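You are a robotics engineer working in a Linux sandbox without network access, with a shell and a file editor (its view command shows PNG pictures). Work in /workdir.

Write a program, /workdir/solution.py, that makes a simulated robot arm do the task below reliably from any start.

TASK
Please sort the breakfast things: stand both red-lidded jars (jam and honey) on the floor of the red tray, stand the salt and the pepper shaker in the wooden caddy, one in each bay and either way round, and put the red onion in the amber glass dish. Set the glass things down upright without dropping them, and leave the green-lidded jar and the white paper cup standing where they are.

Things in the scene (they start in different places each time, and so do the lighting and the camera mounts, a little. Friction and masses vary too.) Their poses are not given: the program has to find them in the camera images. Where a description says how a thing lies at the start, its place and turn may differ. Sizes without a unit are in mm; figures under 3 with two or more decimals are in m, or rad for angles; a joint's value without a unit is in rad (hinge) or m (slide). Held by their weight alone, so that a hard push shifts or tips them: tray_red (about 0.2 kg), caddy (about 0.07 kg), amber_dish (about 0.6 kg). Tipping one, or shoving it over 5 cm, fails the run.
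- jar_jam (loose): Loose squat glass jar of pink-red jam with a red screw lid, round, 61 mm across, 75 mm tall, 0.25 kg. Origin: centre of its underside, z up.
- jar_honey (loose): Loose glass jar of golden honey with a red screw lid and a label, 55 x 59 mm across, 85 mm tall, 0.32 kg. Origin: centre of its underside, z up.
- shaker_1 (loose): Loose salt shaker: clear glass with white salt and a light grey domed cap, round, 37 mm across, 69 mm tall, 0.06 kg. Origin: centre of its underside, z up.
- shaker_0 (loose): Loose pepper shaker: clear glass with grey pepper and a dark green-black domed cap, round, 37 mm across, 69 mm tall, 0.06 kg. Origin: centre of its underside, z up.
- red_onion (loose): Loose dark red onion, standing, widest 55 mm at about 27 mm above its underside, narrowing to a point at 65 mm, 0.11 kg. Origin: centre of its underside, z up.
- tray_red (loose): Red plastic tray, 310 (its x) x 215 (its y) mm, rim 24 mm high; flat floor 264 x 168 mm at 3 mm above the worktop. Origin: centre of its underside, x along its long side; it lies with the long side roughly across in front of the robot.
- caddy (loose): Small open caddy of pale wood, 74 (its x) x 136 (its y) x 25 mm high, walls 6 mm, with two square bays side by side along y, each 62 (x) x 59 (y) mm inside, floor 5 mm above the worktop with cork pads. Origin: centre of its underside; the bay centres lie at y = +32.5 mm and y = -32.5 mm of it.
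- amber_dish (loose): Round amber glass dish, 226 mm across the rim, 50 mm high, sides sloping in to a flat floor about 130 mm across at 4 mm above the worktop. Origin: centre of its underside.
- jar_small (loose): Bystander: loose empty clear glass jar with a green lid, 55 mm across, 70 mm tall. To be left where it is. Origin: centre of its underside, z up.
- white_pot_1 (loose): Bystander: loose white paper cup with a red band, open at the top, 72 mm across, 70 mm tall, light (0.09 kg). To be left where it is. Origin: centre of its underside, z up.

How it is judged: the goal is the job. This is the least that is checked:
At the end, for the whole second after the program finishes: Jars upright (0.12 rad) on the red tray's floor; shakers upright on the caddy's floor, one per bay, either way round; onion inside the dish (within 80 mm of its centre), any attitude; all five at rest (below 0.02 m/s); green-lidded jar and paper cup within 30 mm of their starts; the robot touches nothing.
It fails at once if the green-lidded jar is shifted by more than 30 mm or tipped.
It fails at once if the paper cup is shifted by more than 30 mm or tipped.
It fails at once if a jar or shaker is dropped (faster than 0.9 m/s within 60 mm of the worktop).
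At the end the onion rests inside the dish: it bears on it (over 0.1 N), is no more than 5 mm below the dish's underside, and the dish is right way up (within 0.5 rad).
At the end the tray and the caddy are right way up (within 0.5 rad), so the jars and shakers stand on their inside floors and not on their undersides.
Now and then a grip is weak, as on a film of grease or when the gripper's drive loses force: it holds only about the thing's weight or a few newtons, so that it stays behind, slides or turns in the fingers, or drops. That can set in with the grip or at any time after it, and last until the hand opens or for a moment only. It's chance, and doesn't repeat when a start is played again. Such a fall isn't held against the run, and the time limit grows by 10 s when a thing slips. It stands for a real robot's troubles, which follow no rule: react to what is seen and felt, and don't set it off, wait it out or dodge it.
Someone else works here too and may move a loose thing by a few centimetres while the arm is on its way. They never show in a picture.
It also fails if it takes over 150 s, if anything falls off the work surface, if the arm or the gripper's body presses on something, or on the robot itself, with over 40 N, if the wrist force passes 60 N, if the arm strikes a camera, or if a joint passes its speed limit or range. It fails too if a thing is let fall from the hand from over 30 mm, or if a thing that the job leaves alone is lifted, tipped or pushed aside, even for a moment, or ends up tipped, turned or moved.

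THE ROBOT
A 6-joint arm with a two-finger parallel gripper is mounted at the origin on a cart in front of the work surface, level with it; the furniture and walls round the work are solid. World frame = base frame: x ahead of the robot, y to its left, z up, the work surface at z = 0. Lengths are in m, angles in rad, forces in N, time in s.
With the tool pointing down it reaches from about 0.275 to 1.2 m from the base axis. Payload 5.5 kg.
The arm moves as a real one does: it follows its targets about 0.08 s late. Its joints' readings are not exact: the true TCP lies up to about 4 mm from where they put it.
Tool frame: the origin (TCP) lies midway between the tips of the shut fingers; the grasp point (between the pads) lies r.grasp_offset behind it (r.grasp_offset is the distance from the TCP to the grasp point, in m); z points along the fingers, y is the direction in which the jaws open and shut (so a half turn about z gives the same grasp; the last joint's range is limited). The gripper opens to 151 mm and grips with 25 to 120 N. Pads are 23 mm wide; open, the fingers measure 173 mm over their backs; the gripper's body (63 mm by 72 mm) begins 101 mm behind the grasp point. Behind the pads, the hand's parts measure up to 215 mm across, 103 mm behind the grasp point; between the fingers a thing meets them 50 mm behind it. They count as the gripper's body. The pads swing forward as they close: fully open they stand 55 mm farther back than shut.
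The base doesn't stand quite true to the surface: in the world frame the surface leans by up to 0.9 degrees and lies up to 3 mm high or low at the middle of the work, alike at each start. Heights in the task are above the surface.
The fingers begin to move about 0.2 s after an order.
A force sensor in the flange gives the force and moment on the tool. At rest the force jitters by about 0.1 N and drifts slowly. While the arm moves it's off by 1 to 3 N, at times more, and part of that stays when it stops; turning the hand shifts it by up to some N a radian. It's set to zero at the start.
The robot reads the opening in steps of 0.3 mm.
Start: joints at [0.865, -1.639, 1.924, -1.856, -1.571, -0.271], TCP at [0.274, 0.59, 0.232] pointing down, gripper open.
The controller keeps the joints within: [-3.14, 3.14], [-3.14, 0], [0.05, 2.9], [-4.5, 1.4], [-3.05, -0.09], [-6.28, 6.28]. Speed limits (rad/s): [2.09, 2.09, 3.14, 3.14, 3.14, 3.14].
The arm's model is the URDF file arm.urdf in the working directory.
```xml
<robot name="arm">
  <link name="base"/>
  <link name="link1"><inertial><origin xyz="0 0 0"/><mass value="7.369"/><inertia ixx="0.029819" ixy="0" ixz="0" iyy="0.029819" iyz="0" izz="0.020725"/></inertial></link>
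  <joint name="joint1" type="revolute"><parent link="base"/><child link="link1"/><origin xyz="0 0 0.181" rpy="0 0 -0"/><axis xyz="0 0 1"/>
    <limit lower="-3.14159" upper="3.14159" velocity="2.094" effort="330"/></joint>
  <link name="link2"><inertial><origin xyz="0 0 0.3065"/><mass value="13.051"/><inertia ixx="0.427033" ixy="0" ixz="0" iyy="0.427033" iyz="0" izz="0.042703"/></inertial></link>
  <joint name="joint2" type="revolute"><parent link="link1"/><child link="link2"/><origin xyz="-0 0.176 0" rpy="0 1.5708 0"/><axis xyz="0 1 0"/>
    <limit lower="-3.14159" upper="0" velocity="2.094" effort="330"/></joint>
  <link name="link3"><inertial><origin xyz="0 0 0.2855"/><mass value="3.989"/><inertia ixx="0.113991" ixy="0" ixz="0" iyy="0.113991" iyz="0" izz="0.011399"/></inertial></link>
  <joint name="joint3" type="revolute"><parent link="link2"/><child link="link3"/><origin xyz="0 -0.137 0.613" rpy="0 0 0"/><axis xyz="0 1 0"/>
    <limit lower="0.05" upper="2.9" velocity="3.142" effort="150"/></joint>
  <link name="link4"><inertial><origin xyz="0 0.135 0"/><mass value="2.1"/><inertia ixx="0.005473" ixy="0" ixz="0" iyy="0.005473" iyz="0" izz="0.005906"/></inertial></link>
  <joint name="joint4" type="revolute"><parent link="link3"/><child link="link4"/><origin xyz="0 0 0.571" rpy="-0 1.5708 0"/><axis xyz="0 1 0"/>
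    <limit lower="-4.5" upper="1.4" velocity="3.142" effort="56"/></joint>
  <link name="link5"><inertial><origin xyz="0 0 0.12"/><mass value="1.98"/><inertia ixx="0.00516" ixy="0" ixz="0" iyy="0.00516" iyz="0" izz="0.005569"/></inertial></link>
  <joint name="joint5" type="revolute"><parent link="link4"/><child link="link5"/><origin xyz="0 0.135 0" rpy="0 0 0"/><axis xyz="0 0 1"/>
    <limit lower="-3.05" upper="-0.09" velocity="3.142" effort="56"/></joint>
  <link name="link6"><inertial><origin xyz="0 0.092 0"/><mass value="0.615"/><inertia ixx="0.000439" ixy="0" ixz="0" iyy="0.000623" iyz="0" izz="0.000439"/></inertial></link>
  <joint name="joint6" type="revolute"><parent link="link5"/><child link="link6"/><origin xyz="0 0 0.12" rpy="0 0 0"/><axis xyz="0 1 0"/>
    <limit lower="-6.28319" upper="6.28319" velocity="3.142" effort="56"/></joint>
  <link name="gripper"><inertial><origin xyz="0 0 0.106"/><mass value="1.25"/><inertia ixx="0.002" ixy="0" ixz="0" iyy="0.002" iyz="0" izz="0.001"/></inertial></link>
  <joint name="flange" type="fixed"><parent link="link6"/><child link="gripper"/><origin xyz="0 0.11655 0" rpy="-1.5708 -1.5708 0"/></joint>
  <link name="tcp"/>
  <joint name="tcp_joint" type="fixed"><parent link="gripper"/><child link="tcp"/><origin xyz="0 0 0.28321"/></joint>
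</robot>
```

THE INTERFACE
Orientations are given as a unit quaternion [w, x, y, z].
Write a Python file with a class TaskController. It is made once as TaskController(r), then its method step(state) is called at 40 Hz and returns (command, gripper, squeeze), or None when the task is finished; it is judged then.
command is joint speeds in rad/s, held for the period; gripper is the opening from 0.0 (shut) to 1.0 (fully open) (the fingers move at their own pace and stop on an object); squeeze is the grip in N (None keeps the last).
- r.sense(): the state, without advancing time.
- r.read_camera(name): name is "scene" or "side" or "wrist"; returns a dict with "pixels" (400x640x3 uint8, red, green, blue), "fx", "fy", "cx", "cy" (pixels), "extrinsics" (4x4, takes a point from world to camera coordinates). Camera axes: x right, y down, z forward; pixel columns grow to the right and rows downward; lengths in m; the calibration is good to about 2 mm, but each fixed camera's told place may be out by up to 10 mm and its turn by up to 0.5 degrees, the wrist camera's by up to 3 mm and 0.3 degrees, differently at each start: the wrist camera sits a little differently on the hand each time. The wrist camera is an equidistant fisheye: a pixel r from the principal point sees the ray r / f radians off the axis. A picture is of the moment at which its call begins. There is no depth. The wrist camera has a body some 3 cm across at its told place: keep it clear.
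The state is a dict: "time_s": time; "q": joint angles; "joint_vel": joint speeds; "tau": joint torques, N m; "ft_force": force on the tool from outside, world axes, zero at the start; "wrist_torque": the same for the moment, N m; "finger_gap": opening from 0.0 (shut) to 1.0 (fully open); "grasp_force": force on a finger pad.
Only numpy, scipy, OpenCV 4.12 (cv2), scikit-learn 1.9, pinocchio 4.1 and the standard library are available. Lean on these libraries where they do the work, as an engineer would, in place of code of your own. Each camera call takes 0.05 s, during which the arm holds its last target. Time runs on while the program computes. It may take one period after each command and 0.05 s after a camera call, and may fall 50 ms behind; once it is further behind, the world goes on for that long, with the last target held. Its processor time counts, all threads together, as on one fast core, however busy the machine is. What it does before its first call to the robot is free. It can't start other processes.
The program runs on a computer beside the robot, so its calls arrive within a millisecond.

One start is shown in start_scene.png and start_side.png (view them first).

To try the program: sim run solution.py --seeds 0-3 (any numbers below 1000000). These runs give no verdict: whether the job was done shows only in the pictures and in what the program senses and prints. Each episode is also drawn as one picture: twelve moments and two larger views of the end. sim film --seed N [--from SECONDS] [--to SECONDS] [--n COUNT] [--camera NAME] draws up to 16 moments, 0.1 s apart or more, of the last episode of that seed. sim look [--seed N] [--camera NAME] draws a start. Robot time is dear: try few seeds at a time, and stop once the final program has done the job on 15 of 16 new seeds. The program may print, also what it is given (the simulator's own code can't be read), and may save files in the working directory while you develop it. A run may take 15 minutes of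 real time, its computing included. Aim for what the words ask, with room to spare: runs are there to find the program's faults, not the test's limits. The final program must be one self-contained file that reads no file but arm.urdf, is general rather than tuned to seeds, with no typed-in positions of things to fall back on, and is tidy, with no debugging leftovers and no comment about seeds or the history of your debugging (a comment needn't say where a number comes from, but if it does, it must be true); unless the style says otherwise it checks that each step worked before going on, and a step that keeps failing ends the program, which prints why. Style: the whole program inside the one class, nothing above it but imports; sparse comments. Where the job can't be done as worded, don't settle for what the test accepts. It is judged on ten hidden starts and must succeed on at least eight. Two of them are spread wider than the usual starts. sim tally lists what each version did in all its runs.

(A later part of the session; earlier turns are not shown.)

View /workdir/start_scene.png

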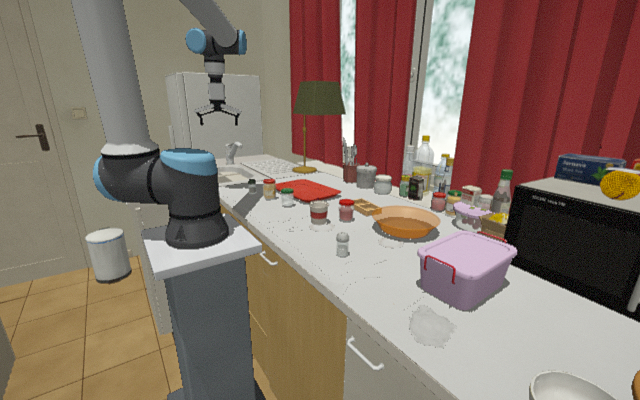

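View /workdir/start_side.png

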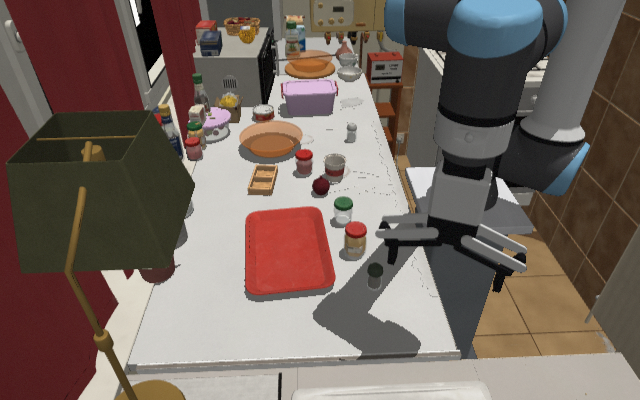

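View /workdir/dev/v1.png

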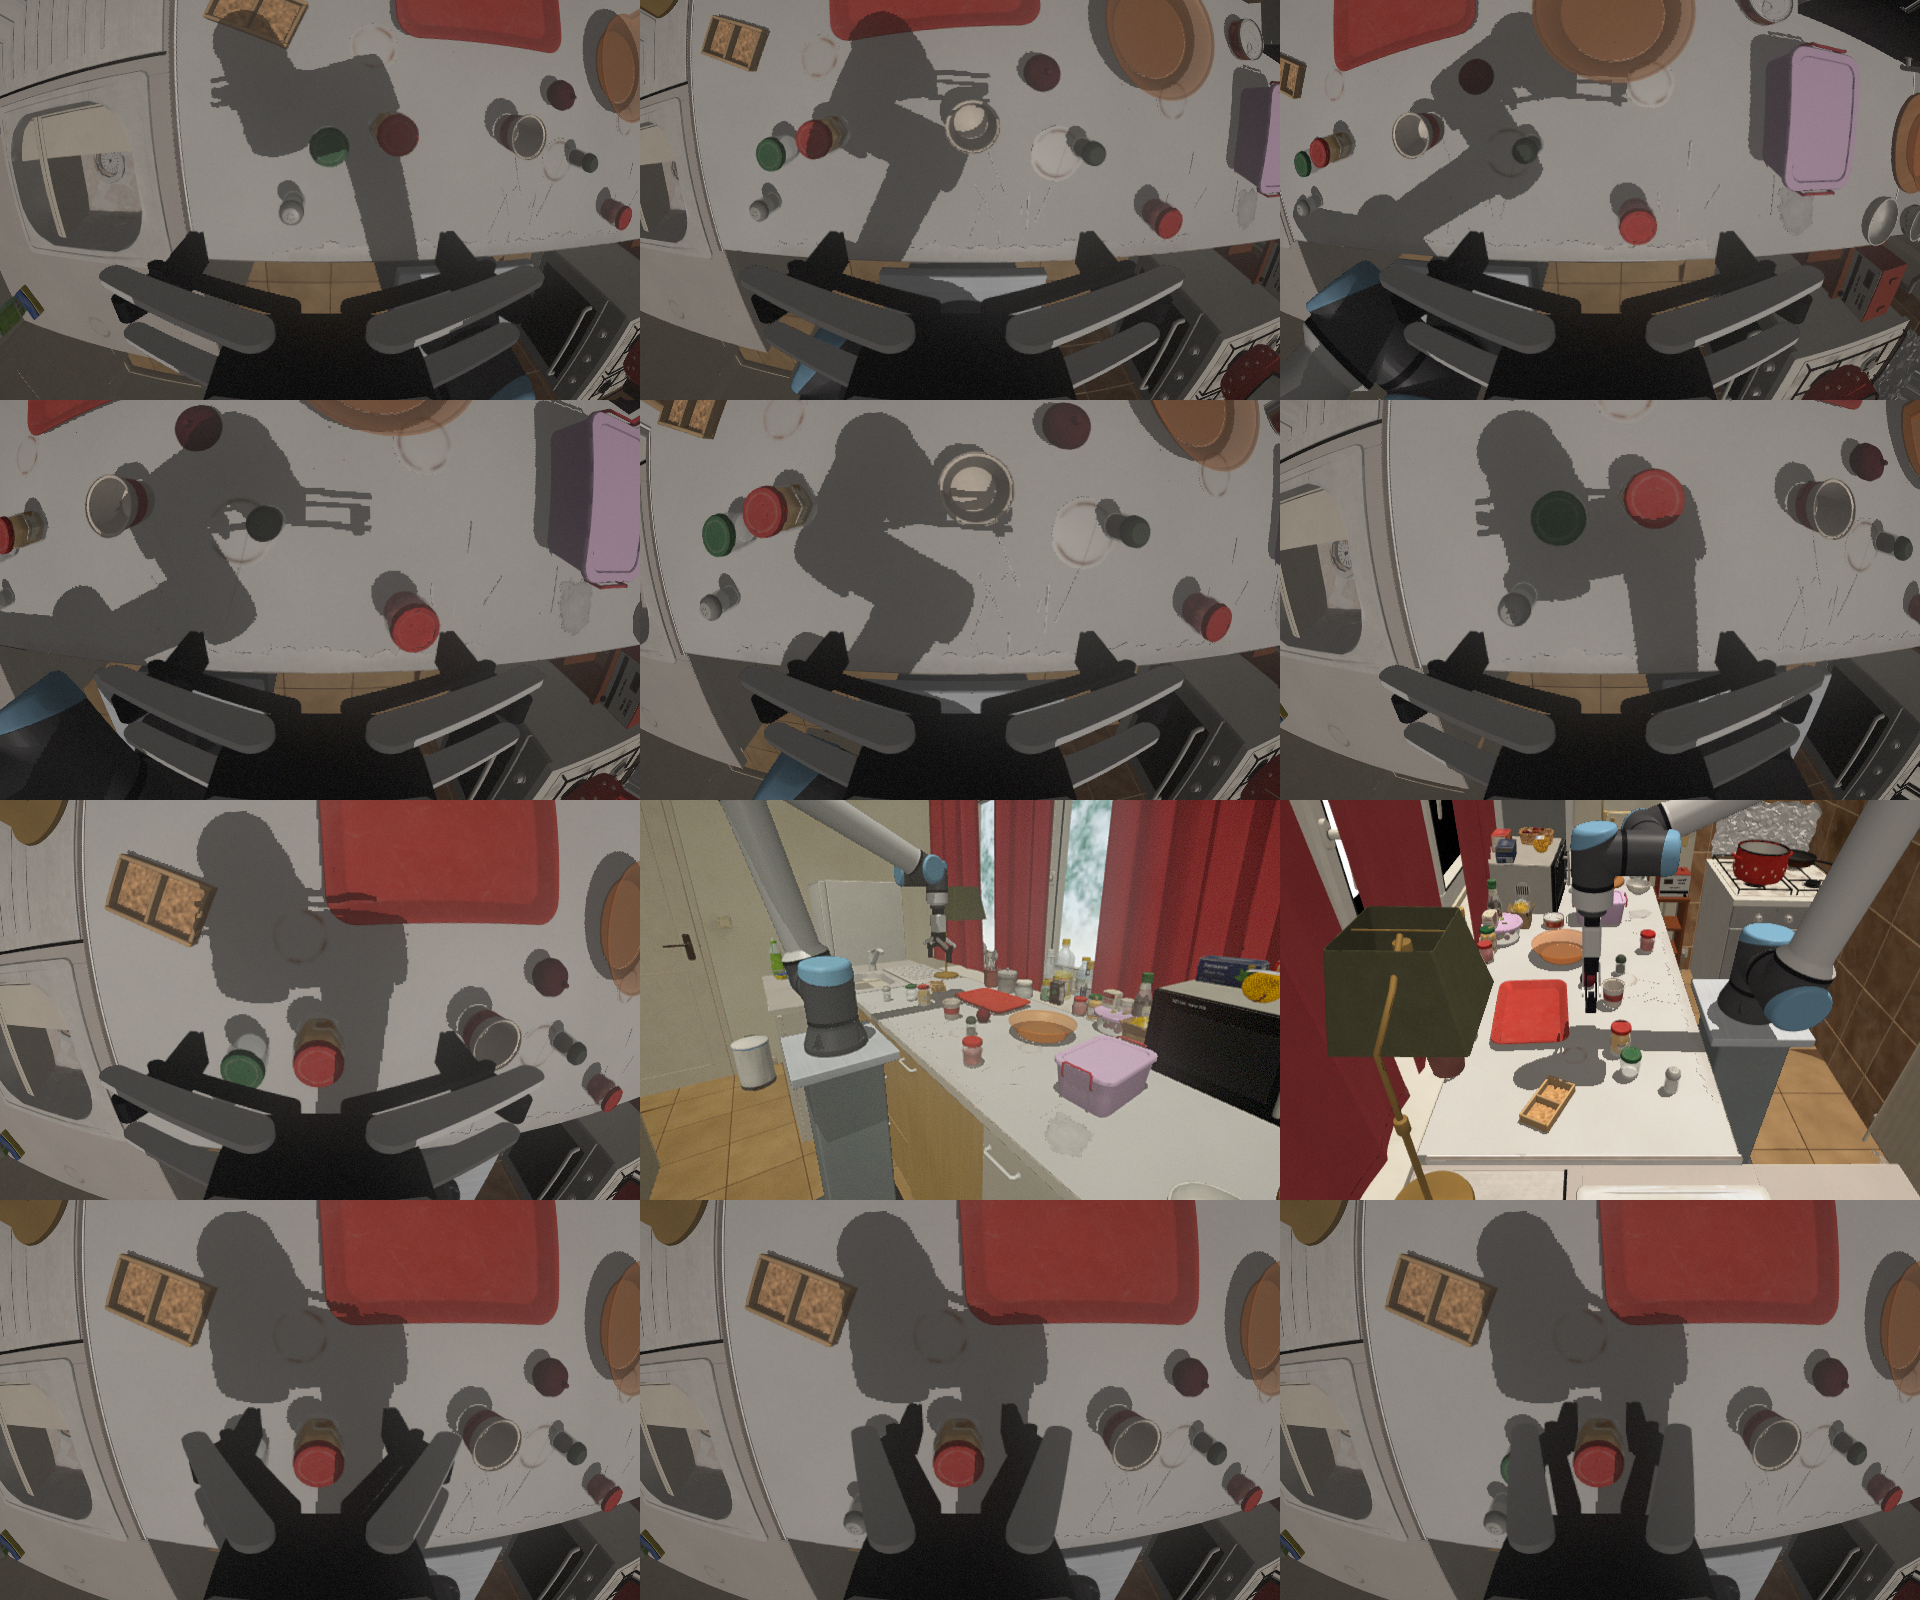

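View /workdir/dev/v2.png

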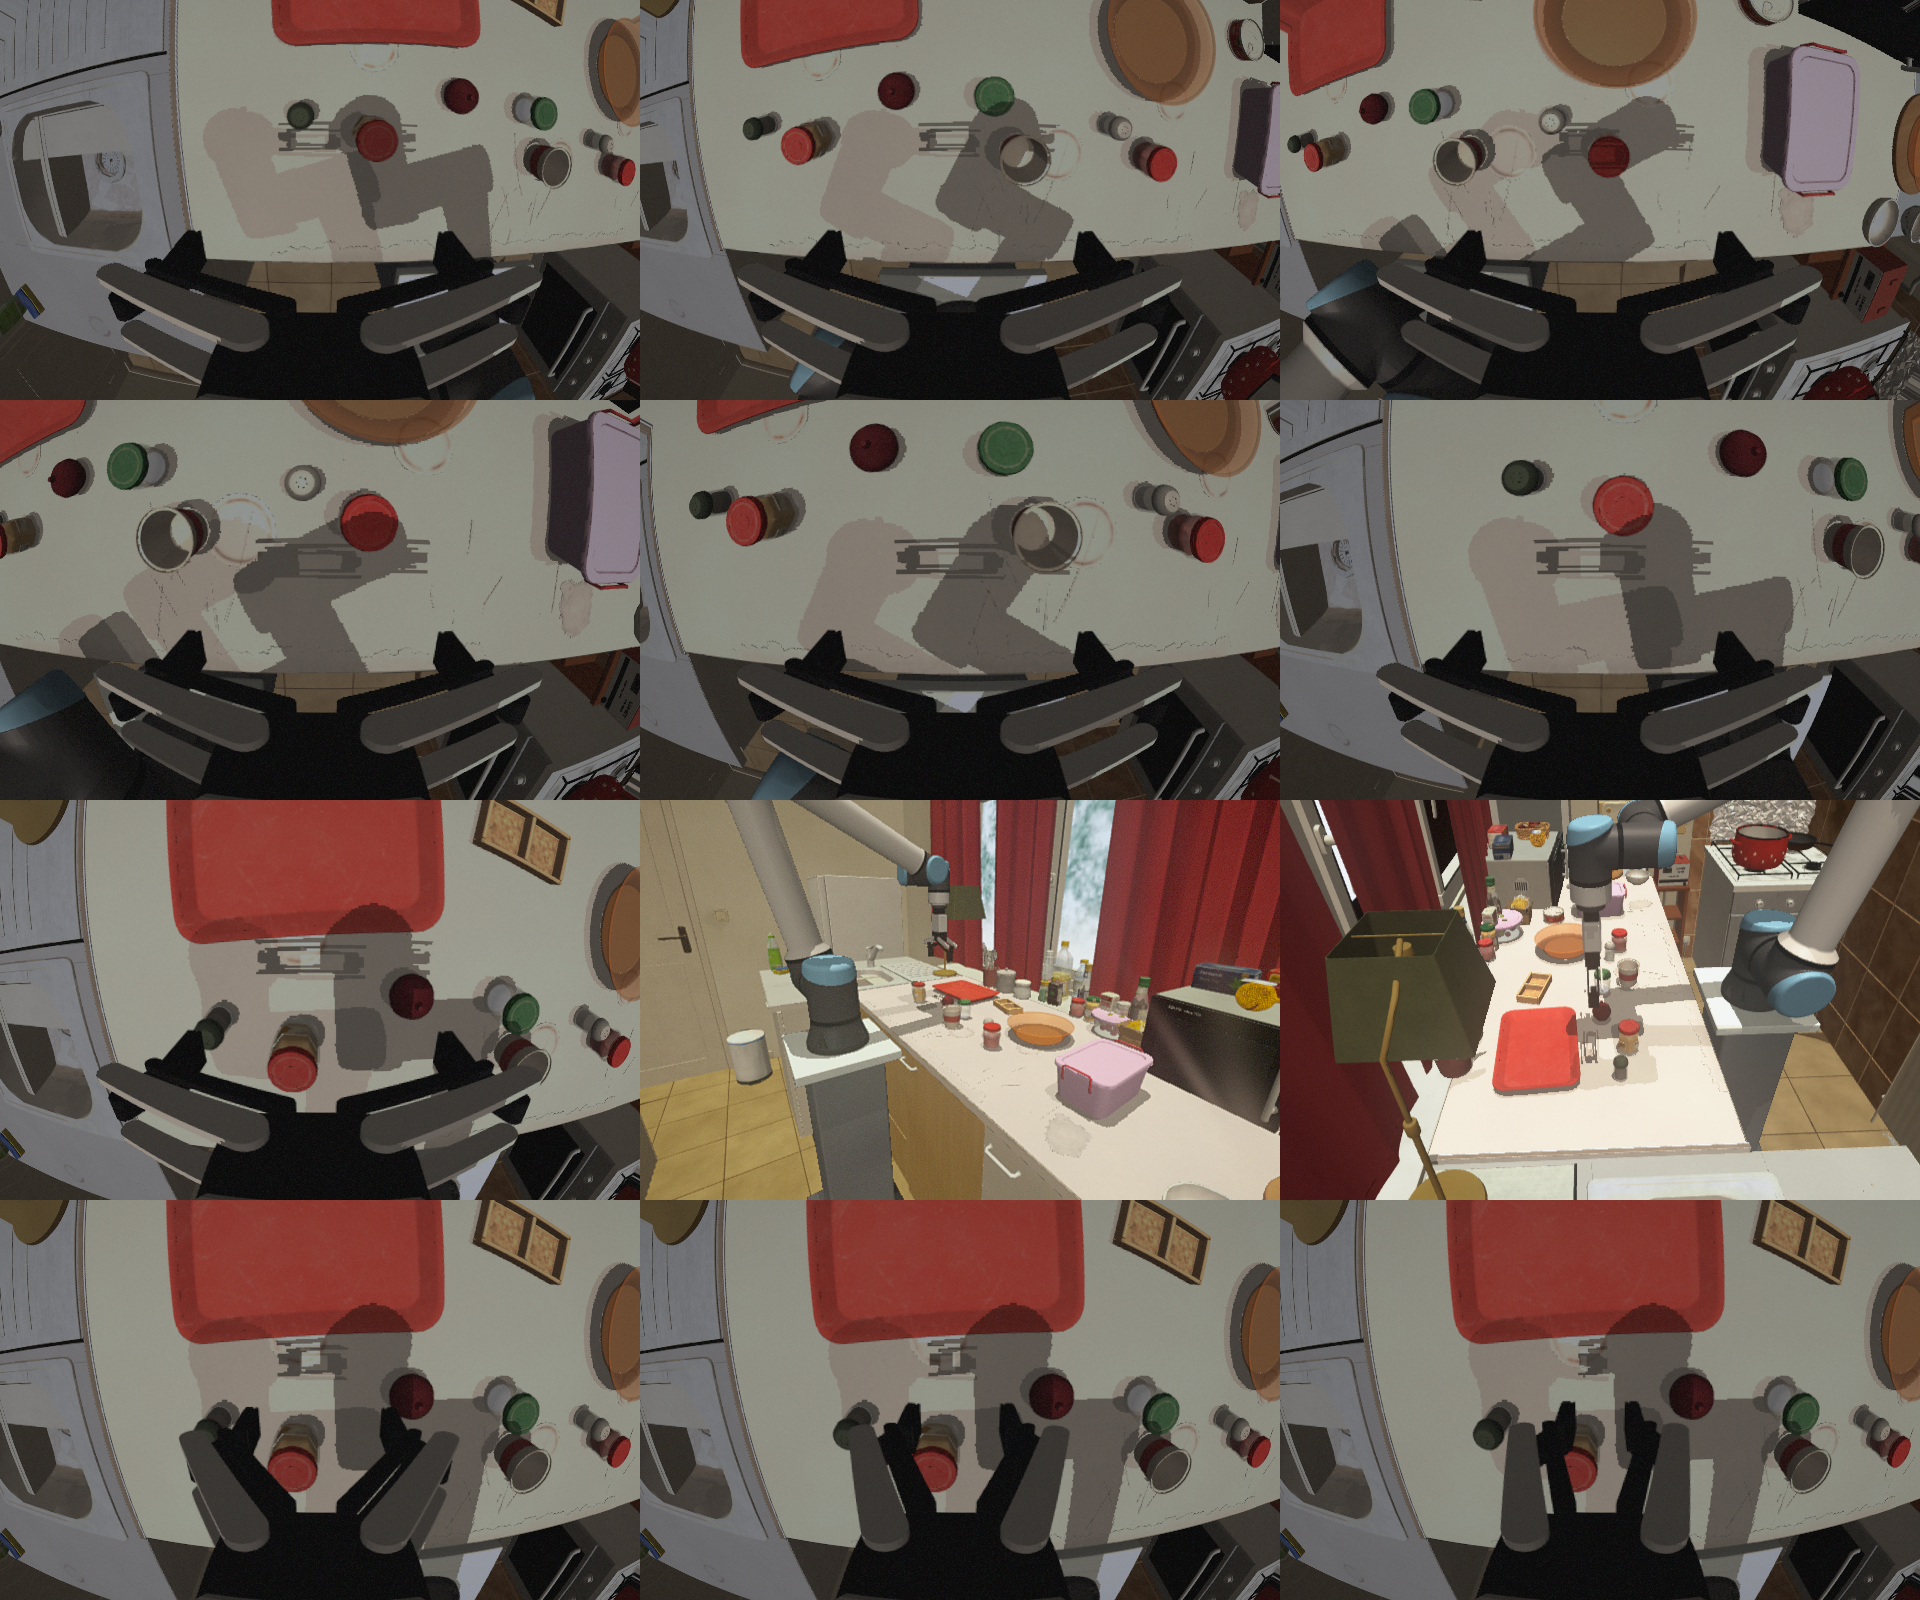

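```bash
cd /workdir; cat > dev/v2.py <<'E'
import pickle,glob,numpy as np,cv2
F=sorted(glob.glob('dev/ex_*.pkl')); L=[pickle.load(open(f,'rb'))[0][3:] for f in F]
def crop(k,i,x,y,h=48): 
    p=np.pad(L[k][i]['pixels'],((60,60),(60,60),(0,0)))[y+60-h:y+60+h,x+60-h:x+60+h,::-1]
    return cv2.resize(np.clip(p*1.6,0,255).astype(np.uint8),(320,320),interpolation=cv2.INTER_CUBIC)
C=[(0,3,190,28),(0,4,428,25),(0,1,402,73),(0,6,548,180),(1,5,236,208),(1,4,75,205),
(2,3,302,82),(2,4,520,98),(1,0,291,205),(2,2,271,120),(0,3,358,98),(1,3,264,123),
(0,4,150,138),(2,6,295,255),(1,6,318,250),(0,10,326,270),(1,3,410,215),(0,3,145,85),
(0,6,538,105),(1,6,160,100),(2,6,520,40),(0,3,222,98),(2,4,404,135),(1,4,335,88)]
im=[crop(*c) for c in C]
cv2.imwrite('dev/z.png',np.vstack([np.hstack(im[i*6:i*6+6]) for i in range(4)]))
E
python3 dev/v2.py
```

View /workdir/dev/z.png

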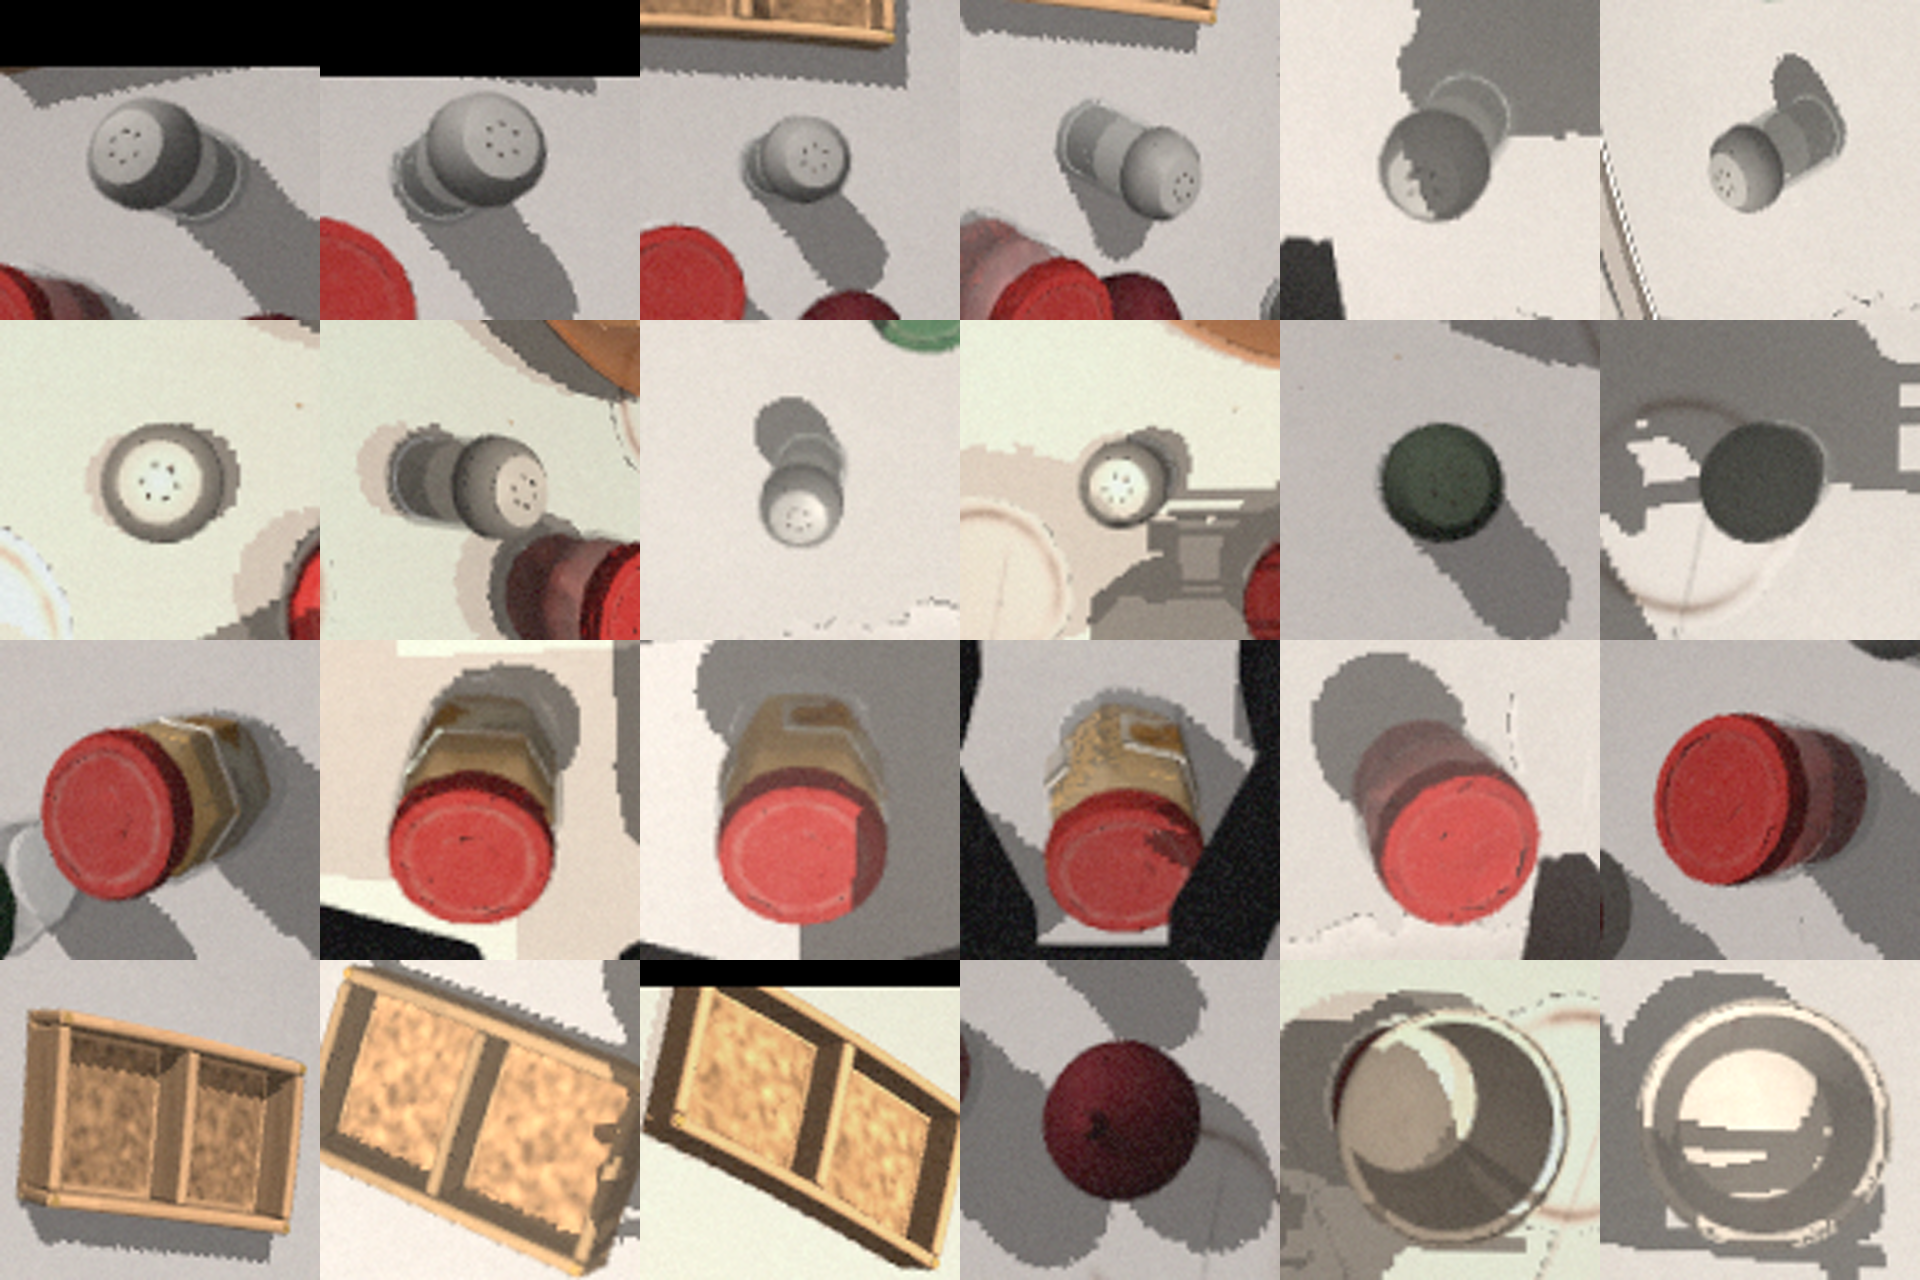

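```bash
cd /workdir; cat > dev/p1.py <<'E'
import pickle,glob,numpy as np,cv2,time
from scipy import ndimage,optimize
np.set_printoptions(precision=4,suppress=True,linewidth=150)
F=sorted(glob.glob('dev/ex_*.pkl')); L=[[c for c in pickle.load(open(f,'rb'))[0][3:10]] for f in F]
def proj(c,P):
    E=np.array(c['extrinsics']);p=P@E[:3,:3].T+E[:3,3]; r=np.hypot(p[...,0],p[...,1])+1e-9;k=np.arctan2(r,p[...,2])/r
    return c['cx']+c['fx']*k*p[...,0],c['cy']+c['fy']*k*p[...,1]
def rect(c,x0,x1,y0,y1,z,res):
    X,Y=np.meshgrid(np.arange(x0,x1,res),np.arange(y0,y1,res),indexing='ij')
    u,v=proj(c,np.stack([X,Y,X*0+z],-1));return cv2.remap(c['pixels'],u.astype('f4'),v.astype('f4'),cv2.INTER_LINEAR),(u>2)&(u<637)&(v>2)&(v<235)
def edges(im):
    l=cv2.GaussianBlur(np.log(im.astype('f4')+12),(0,0),.9);gx=cv2.Sobel(l,cv2.CV_32F,0,1)/8;gy=cv2.Sobel(l,cv2.CV_32F,1,0)/8
    a=(gx*gx).mean(2);b=(gy*gy).mean(2);c=(gx*gy).mean(2);d=a+b+.02**2
    return (a-b)/d,2*c/d
def ring(e,r,res):
    n=int(r/res)+4;i,j=np.mgrid[-n:n+1,-n:n+1];w=np.exp(-.5*((np.hypot(i,j)-r/res)/.8)**2);w/=w.sum();ph=2*np.arctan2(j,i)
    return cv2.filter2D(e[0],-1,w*np.cos(ph))+cv2.filter2D(e[1],-1,w*np.sin(ph))
if __name__=='__main__':
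  rows=[]
  for V in L:
    row=[]
    for z,r in[(.056,.018),(.075,.029),(.07,.035)]:
        S=0;W=0
        for c in V[:3]:
            im,ok=rect(c,.25,.62,-.55,.55,z,.002);s=ring(edges(im),r,.002);C=np.linalg.inv(c['extrinsics'])[:3,3]
            X,Y=np.meshgrid(np.arange(.25,.62,.002),np.arange(-.55,.55,.002),indexing='ij')
            w=ok*np.exp(-((X-C[0])**2+(Y-C[1])**2)/.35**2);S=S+w*s;W=W+w
        S=S/(W+.05);row.append(np.clip(S*300,0,255).astype('u1'))
        pk=np.argwhere((S==ndimage.maximum_filter(S,15))&(S>.33));print(z,[(round(.25+i*.002,3),round(-.55+j*.002,3),round(float(S[i,j]),2)) for i,j in pk.tolist()])
    rows.append(np.hstack(row))
  cv2.imwrite('dev/r.png',np.vstack(rows))
E
python3 dev/p1.py
```

View /workdir/dev/r.png

```text
0.056 [(0.344, 0.29, 0.41), (0.388, -0.32, 0.44), (0.414, -0.29, 0.84), (0.426, 0.072, 0.33), (0.462, -0.126, 0.36), (0.5, -0.112, 0.49), (0.602, 0.358, 0.34)]
0.075 [(0.352, 0.28, 0.79), (0.38, 0.19, 0.71), (0.414, 0.07, 0.67), (0.442, -0.056, 0.87), (0.57, -0.108, 0.34), (0.57, -0.084, 0.35)]
0.07 [(0.344, 0.276, 0.37), (0.382, 0.194, 0.4), (0.41, 0.072, 0.72), (0.446, -0.06, 0.4), (0.568, 0.548, 0.35), (0.57, 0.15, 0.36), (0.592, -0.084, 0.37), (0.612, -0.484, 0.34)]
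0.056 [(0.296, 0.344, 0.52), (0.33, 0.346, 0.41), (0.388, -0.192, 0.73), (0.398, 0.298, 0.42), (0.432, -0.01, 0.43), (0.498, -0.116, 0.38)]
0.075 [(0.282, -0.354, 0.79), (0.396, 0.288, 0.68), (0.414, 0.2, 0.68), (0.422, -0.016, 0.69), (0.498, -0.1, 0.34), (0.598, 0.378, 0.35)]
0.07 [(0.274, -0.35, 0.4), (0.41, 0.204, 0.4), (0.424, -0.014, 0.68), (0.57, 0.542, 0.33), (0.596, 0.388, 0.37), (0.612, -0.48, 0.36)]
0.056 [(0.38, -0.322, 0.36), (0.384, -0.078, 0.34), (0.388, -0.302, 0.35), (0.432, -0.238, 0.61), (0.436, 0.328, 0.79), (0.472, -0.044, 0.41), (0.474, 0.092, 0.51)]
0.075 [(0.38, -0.088, 0.65), (0.384, -0.31, 0.87), (0.398, -0.128, 0.34), (0.406, 0.226, 0.71), (0.464, -0.042, 0.72), (0.472, 0.08, 0.36), (0.518, -0.55, 0.35)]
0.07 [(0.378, -0.09, 0.63), (0.388, -0.306, 0.47), (0.406, 0.234, 0.46), (0.456, -0.036, 0.35), (0.57, 0.544, 0.34), (0.612, -0.484, 0.37)]
```

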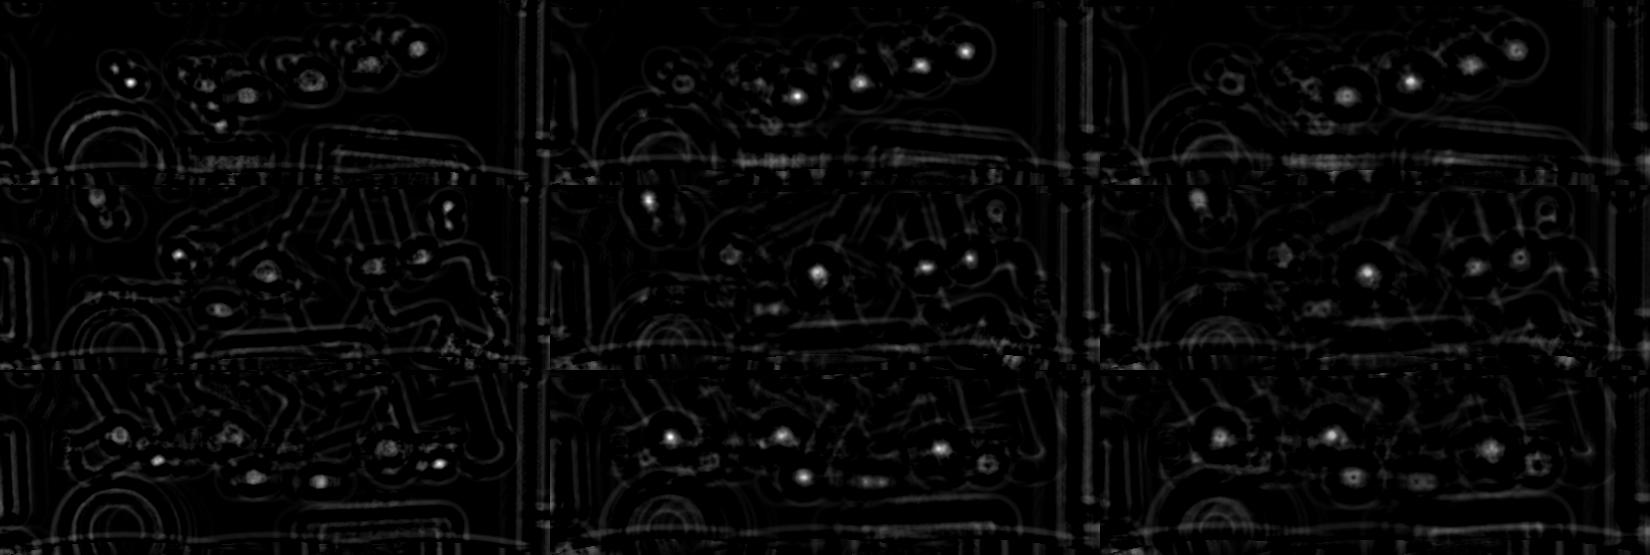

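```bash
cd /workdir; cat > dev/p2.py <<'E'
from p1 import *
O=[[('green',.352,.28),('honey',.38,.19),('cup',.41,.072),('jam',.442,-.056),('pep',.414,-.29),('salt',.5,-.112),('onion',.462,-.126)],
[('jam',.282,-.354),('green',.396,.288),('honey',.414,.2),('cup',.424,-.014),('pep',.388,-.192),('salt',.296,.344),('onion',.498,-.116)],
[('cup',.378,-.09),('jam',.384,-.31),('honey',.406,.226),('green',.464,-.042),('salt',.432,-.238),('pep',.436,.328),('onion',.474,.092)]]
D=dict(green=(.07,.027),honey=(.085,.027),cup=(.07,.035),jam=(.075,.029),pep=(.056,.018),salt=(.056,.018),onion=(.027,.029))
a=np.linspace(0,2*np.pi,60,endpoint=False);N=np.c_[np.cos(a),np.sin(a),0*a]
for V,obs in zip(L,O):
  G=[cv2.GaussianBlur(np.log(c['pixels'].astype('f4')+12),(0,0),.7) for c in V]
  for n,x,y in obs:
    vs=[i for i,c in enumerate(V[:6]) if abs(c['T'][1,3]-y)<.27 and 22<proj(c,np.array([x,y,.07]))[1]<215]
    def f(p):
        s=0
        for i in vs:
            P=p[:3]+N*p[3];o=[np.stack([ndimage.map_coordinates(G[i][...,k],proj(V[i],P+N*d)[::-1],order=1) for k in range(3)],-1) for d in(-.001,.001)]
            g=np.sqrt(((o[0]-o[1])**2).mean(1));s+=(g/(g+.15)).mean()
        return -s/len(vs)
    best=min((optimize.minimize(f,p0,method='Nelder-Mead',options=dict(initial_simplex=p0+np.r_[np.zeros((1,4)),np.eye(4)*.002],xatol=1e-4,fatol=1e-4)) for p0 in [np.array([x,y,D[n][0]+dz,D[n][1]]) for dz in(-.008,0,.008)]),key=lambda r:r.fun)
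    col=[np.median(np.stack([ndimage.map_coordinates(V[i]['pixels'][...,k],proj(V[i],best.x[:3]+N*best.x[3]*.6)[::-1],order=1) for k in range(3)],-1),0).astype(int).tolist() for i in vs]
    print(n,vs,best.x,round(best.x[2]-D[n][0],4),round(best.fun,2),col)
E
PYTHONPATH=dev python3 dev/p2.py
```

```text
Traceback (most recent call last):
  File "/workdir/dev/p2.py", line 1, in <module>
    from p1 import *
  File "/workdir/dev/p1.py", line 1, in <module>
    import pickle,glob,numpy as np,cv2,time
ModuleNotFoundError: No module named 'cv2'
```

```bash
cd /workdir; python3 dev/p2.py
```

```text
green [0, 5] [0.3534 0.2818 0.0793 0.026 ] 0.0093 -0.74 [[43, 62, 45], [43, 63, 45]]
honey [0, 1, 4, 5] [0.3813 0.1906 0.0844 0.0281] -0.0006 -0.67 [[100, 41, 39], [104, 44, 41], [105, 44, 41], [102, 40, 37]]
cup [0, 1, 4, 5] [0.4105 0.0694 0.0669 0.0331] -0.0031 -0.55 [[85, 79, 73], [81, 76, 71], [67, 63, 60], [84, 78, 72]]
jam [1, 2, 3, 4] [ 0.4413 -0.0549  0.0744  0.0275] -0.0006 -0.72 [[104, 35, 33], [105, 35, 33], [101, 34, 31], [106, 35, 33]]
pep [2, 3] [ 0.4134 -0.2888  0.0481  0.0183] -0.0079 -0.78 [[45, 49, 41], [43, 47, 39]]
salt [1, 2] [ 0.4985 -0.1107  0.0553  0.0192] -0.0007 -0.51 [[102, 100, 97], [83, 80, 77]]
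onion [1, 2, 3, 4] [ 0.4605 -0.1169  0.0284  0.025 ] 0.0014 -0.29 [[80, 77, 76], [126, 122, 119], [120, 117, 114], [77, 74, 73]]
Traceback (most recent call last):
  File "/workdir/dev/p2.py", line 17, in <module>
    best=min((optimize.minimize(f,p0,method='Nelder-Mead',options=dict(initial_simplex=p0+np.r_[np.zeros((1,4)),np.eye(4)*.002],xatol=1e-4,fatol=1e-4)) for p0 in [np.array([x,y,D[n][0]+dz,D[n][1]]) for dz in(-.008,0,.008)]),key=lambda r:r.fun)
  File "/workdir/dev/p2.py", line 17, in <genexpr>
    best=min((optimize.minimize(f,p0,method='Nelder-Mead',options=dict(initial_simplex=p0+np.r_[np.zeros((1,4)),np.eye(4)*.002],xatol=1e-4,fatol=1e-4)) for p0 in [np.array([x,y,D[n][0]+dz,D[n][1]]) for dz in(-.008,0,.008)]),key=lambda r:r.fun)
              ~~~~~~~~~~~~~~~~~^^^^^^^^^^^^^^^^^^^^^^^^^^^^^^^^^^^^^^^^^^^^^^^^^^^^^^^^^^^^^^^^^^^^^^^^^^^^^^^^^^^^^^^^^^^^^^^^^^^^^^^^^^^^^^^^^^^^^^^^
  File "/workdir/dev/p2.py", line 16, in f
    return -s/len(vs)
           ~~^~~~~~~~
ZeroDivisionError: division by zero
```

```bash
cd /workdir; sed -i 's/\[1\]<215\]/[1]<235]/; s/<.27 and/<.33 and/; s/^    def f(p):/    if len(vs)<2: continue\n    def f(p):/' dev/p2.py; sed -i "s/('onion',.462,-.126)/('onion',.447,-.142)/; s/('onion',.498,-.116)/('onion',.502,-.118)/; s/('onion',.474,.092)/('onion',.474,.092)/" dev/p2.py; python3 dev/p2.py
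```

```text
green [0, 1, 4, 5] [0.3503 0.2824 0.0688 0.0273] -0.0012 -0.66 [[44, 62, 46], [46, 65, 48], [44, 64, 46], [43, 63, 45]]
honey [0, 1, 4, 5] [0.3813 0.1906 0.0844 0.0281] -0.0006 -0.67 [[100, 41, 39], [104, 44, 41], [105, 44, 41], [102, 40, 37]]
cup [0, 1, 3, 4, 5] [0.4099 0.0693 0.0686 0.0333] -0.0014 -0.55 [[84, 78, 73], [82, 77, 71], [50, 46, 44], [66, 62, 58], [85, 79, 73]]
jam [1, 2, 3, 4, 5] [ 0.4414 -0.0557  0.0699  0.0287] -0.0051 -0.67 [[104, 35, 33], [105, 36, 34], [101, 34, 33], [106, 35, 33], [98, 32, 30]]
pep [1, 2, 3, 4] [ 0.414  -0.2883  0.0598  0.018 ] 0.0038 -0.67 [[43, 47, 40], [45, 49, 41], [44, 48, 40], [43, 47, 40]]
salt [1, 2] [ 0.4985 -0.1107  0.0553  0.0192] -0.0007 -0.51 [[102, 100, 97], [83, 80, 77]]
onion [1, 2, 3, 4] [ 0.4482 -0.1441  0.04    0.0305] 0.013 -0.18 [[75, 73, 71], [77, 74, 73], [74, 71, 69], [76, 74, 72]]
jam [2, 3] [ 0.2789 -0.354   0.0737  0.027 ] -0.0013 -0.62 [[137, 61, 57], [132, 57, 54]]
green [0, 1, 4, 5] [0.3961 0.2889 0.0781 0.0257] 0.0081 -0.63 [[46, 51, 44], [58, 78, 58], [54, 76, 55], [41, 48, 40]]
honey [0, 1, 4, 5] [0.4153 0.2008 0.0842 0.0278] -0.0008 -0.6 [[70, 46, 44], [69, 46, 43], [122, 57, 53], [128, 60, 56]]
cup [0, 1, 2, 3, 4, 5] [ 0.4244 -0.0159  0.0691  0.0324] -0.0009 -0.52 [[76, 72, 68], [100, 94, 87], [86, 80, 74], [82, 77, 71], [93, 88, 81], [75, 71, 66]]
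pep [1, 2, 3, 4] [ 0.3888 -0.1935  0.057   0.0189] 0.001 -0.59 [[64, 65, 58], [54, 55, 49], [47, 47, 43], [62, 63, 57]]
salt [0, 5] [0.2994 0.3427 0.066  0.0195] 0.01 -0.52 [[110, 106, 101], [72, 70, 67]]
onion [1, 2] [ 0.4994 -0.115   0.0309  0.0276] 0.0039 -0.65 [[68, 51, 50], [45, 34, 34]]
cup [1, 2, 3, 4] [ 0.379  -0.0865  0.0671  0.032 ] -0.0029 -0.63 [[70, 64, 57], [60, 54, 48], [60, 54, 48], [67, 61, 55]]
jam [1, 2, 3, 4] [ 0.3816 -0.3102  0.0692  0.0284] -0.0058 -0.44 [[130, 41, 38], [66, 22, 20], [83, 30, 28], [125, 40, 37]]
honey [0, 1, 4, 5] [0.4083 0.2293 0.0901 0.0268] 0.0051 -0.71 [[81, 32, 29], [134, 51, 46], [128, 48, 44], [134, 49, 45]]
green [1, 2, 3, 4, 5] [ 0.4639 -0.0432  0.0739  0.0253] 0.0039 -0.69 [[56, 83, 56], [54, 78, 53], [51, 74, 50], [54, 79, 53], [50, 73, 49]]
salt [1, 2, 3, 4] [ 0.4289 -0.2332  0.0685  0.0119] 0.0125 -0.58 [[137, 129, 116], [147, 146, 133], [143, 144, 131], [131, 123, 112]]
pep [0, 1, 4, 5] [0.4365 0.3266 0.0664 0.0184] 0.0104 -0.69 [[53, 57, 46], [42, 44, 36], [37, 40, 33], [49, 54, 42]]
onion [0, 1, 4, 5] [0.4721 0.0923 0.0342 0.0277] 0.0072 -0.77 [[53, 21, 22], [57, 21, 23], [56, 22, 23], [52, 20, 22]]
```

```bash
cd /workdir; cat > dev/tri.py <<'E'
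import pickle,glob,numpy as np,cv2
np.set_printoptions(precision=3,suppress=True)
log=pickle.load(open(sorted(glob.glob('dev/ex_*.pkl'))[0],'rb'))[0]
cv2.imwrite('dev/z.png',np.vstack([cv2.resize(log[1]['pixels'][50:280,260:600,::-1],None,fx=3,fy=3,interpolation=2),cv2.resize(log[2]['pixels'][70:400,0:340,::-1],None,fx=3,fy=3,interpolation=2)]))
E
python3 dev/tri.py
```

View /workdir/dev/z.png

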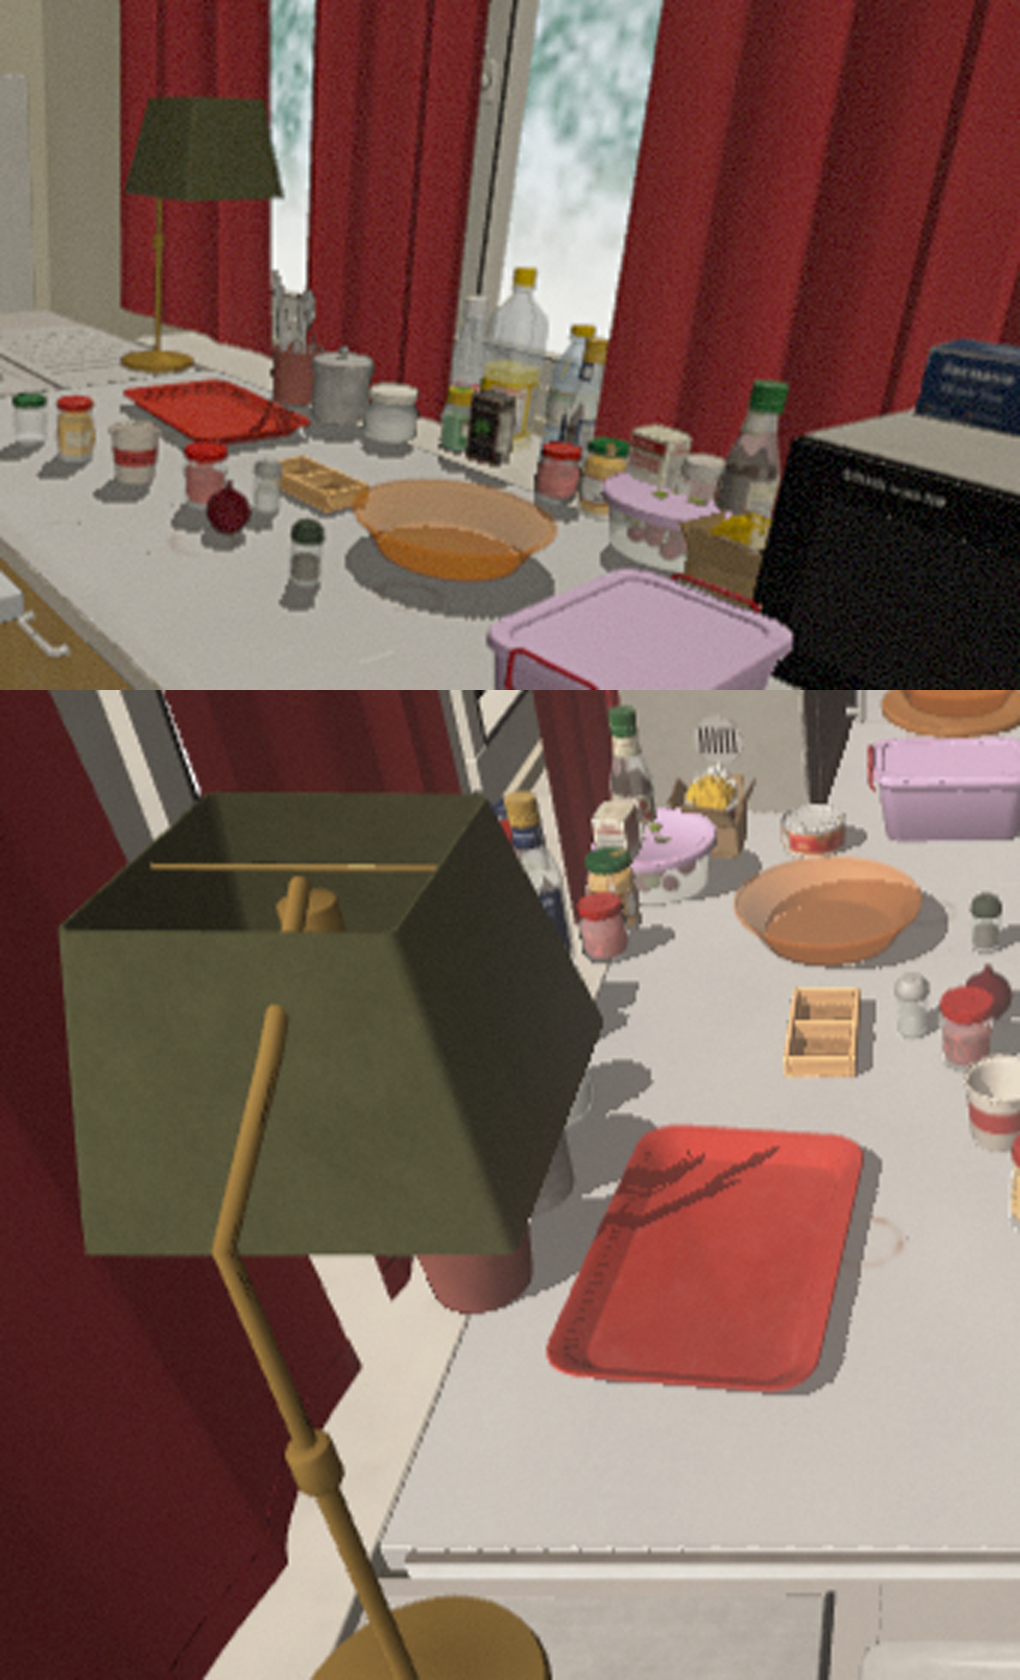

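```bash
cd /workdir; cat >> dev/tri.py <<'E'
def tri(a,b):
    A=[];B=[]
    for c,(u,v) in((log[1],(a[0]/3+260,a[1]/3+50)),(log[2],(b[0]/3,(b[1]-690)/3+70))):
        T=np.linalg.inv(c['extrinsics']);d=T[:3,:3]@[(u-c['cx'])/c['fx'],(v-c['cy'])/c['fy'],1];d/=np.linalg.norm(d);P=np.eye(3)-np.outer(d,d);A.append(P);B.append(P@T[:3,3])
    return np.linalg.lstsq(np.vstack(A),np.hstack(B),rcond=None)[:2]
print('shade low',tri((190,199),(602,1020)));print('shade top',tri((195,97),(482,794)));print('pot',tri((292,400),(472,1285)));print('redjar',tri((560,452),(602,905)));print('bottle',tri((596,342),(520,797)));print('purple',tri((635,573),(875,775)))
E
python3 dev/tri.py
```

```text
shade low (array([0.699, 0.385, 0.346]), array([0.]))
shade top (array([0.73 , 0.422, 0.512]), array([0.]))
pot (array([ 0.872,  0.291, -0.001]), array([0.]))
redjar (array([ 0.877, -0.259,  0.056]), array([0.]))
bottle (array([ 0.942, -0.242,  0.196]), array([0.]))
purple (array([ 0.573, -0.562,  0.083]), array([0.]))
```

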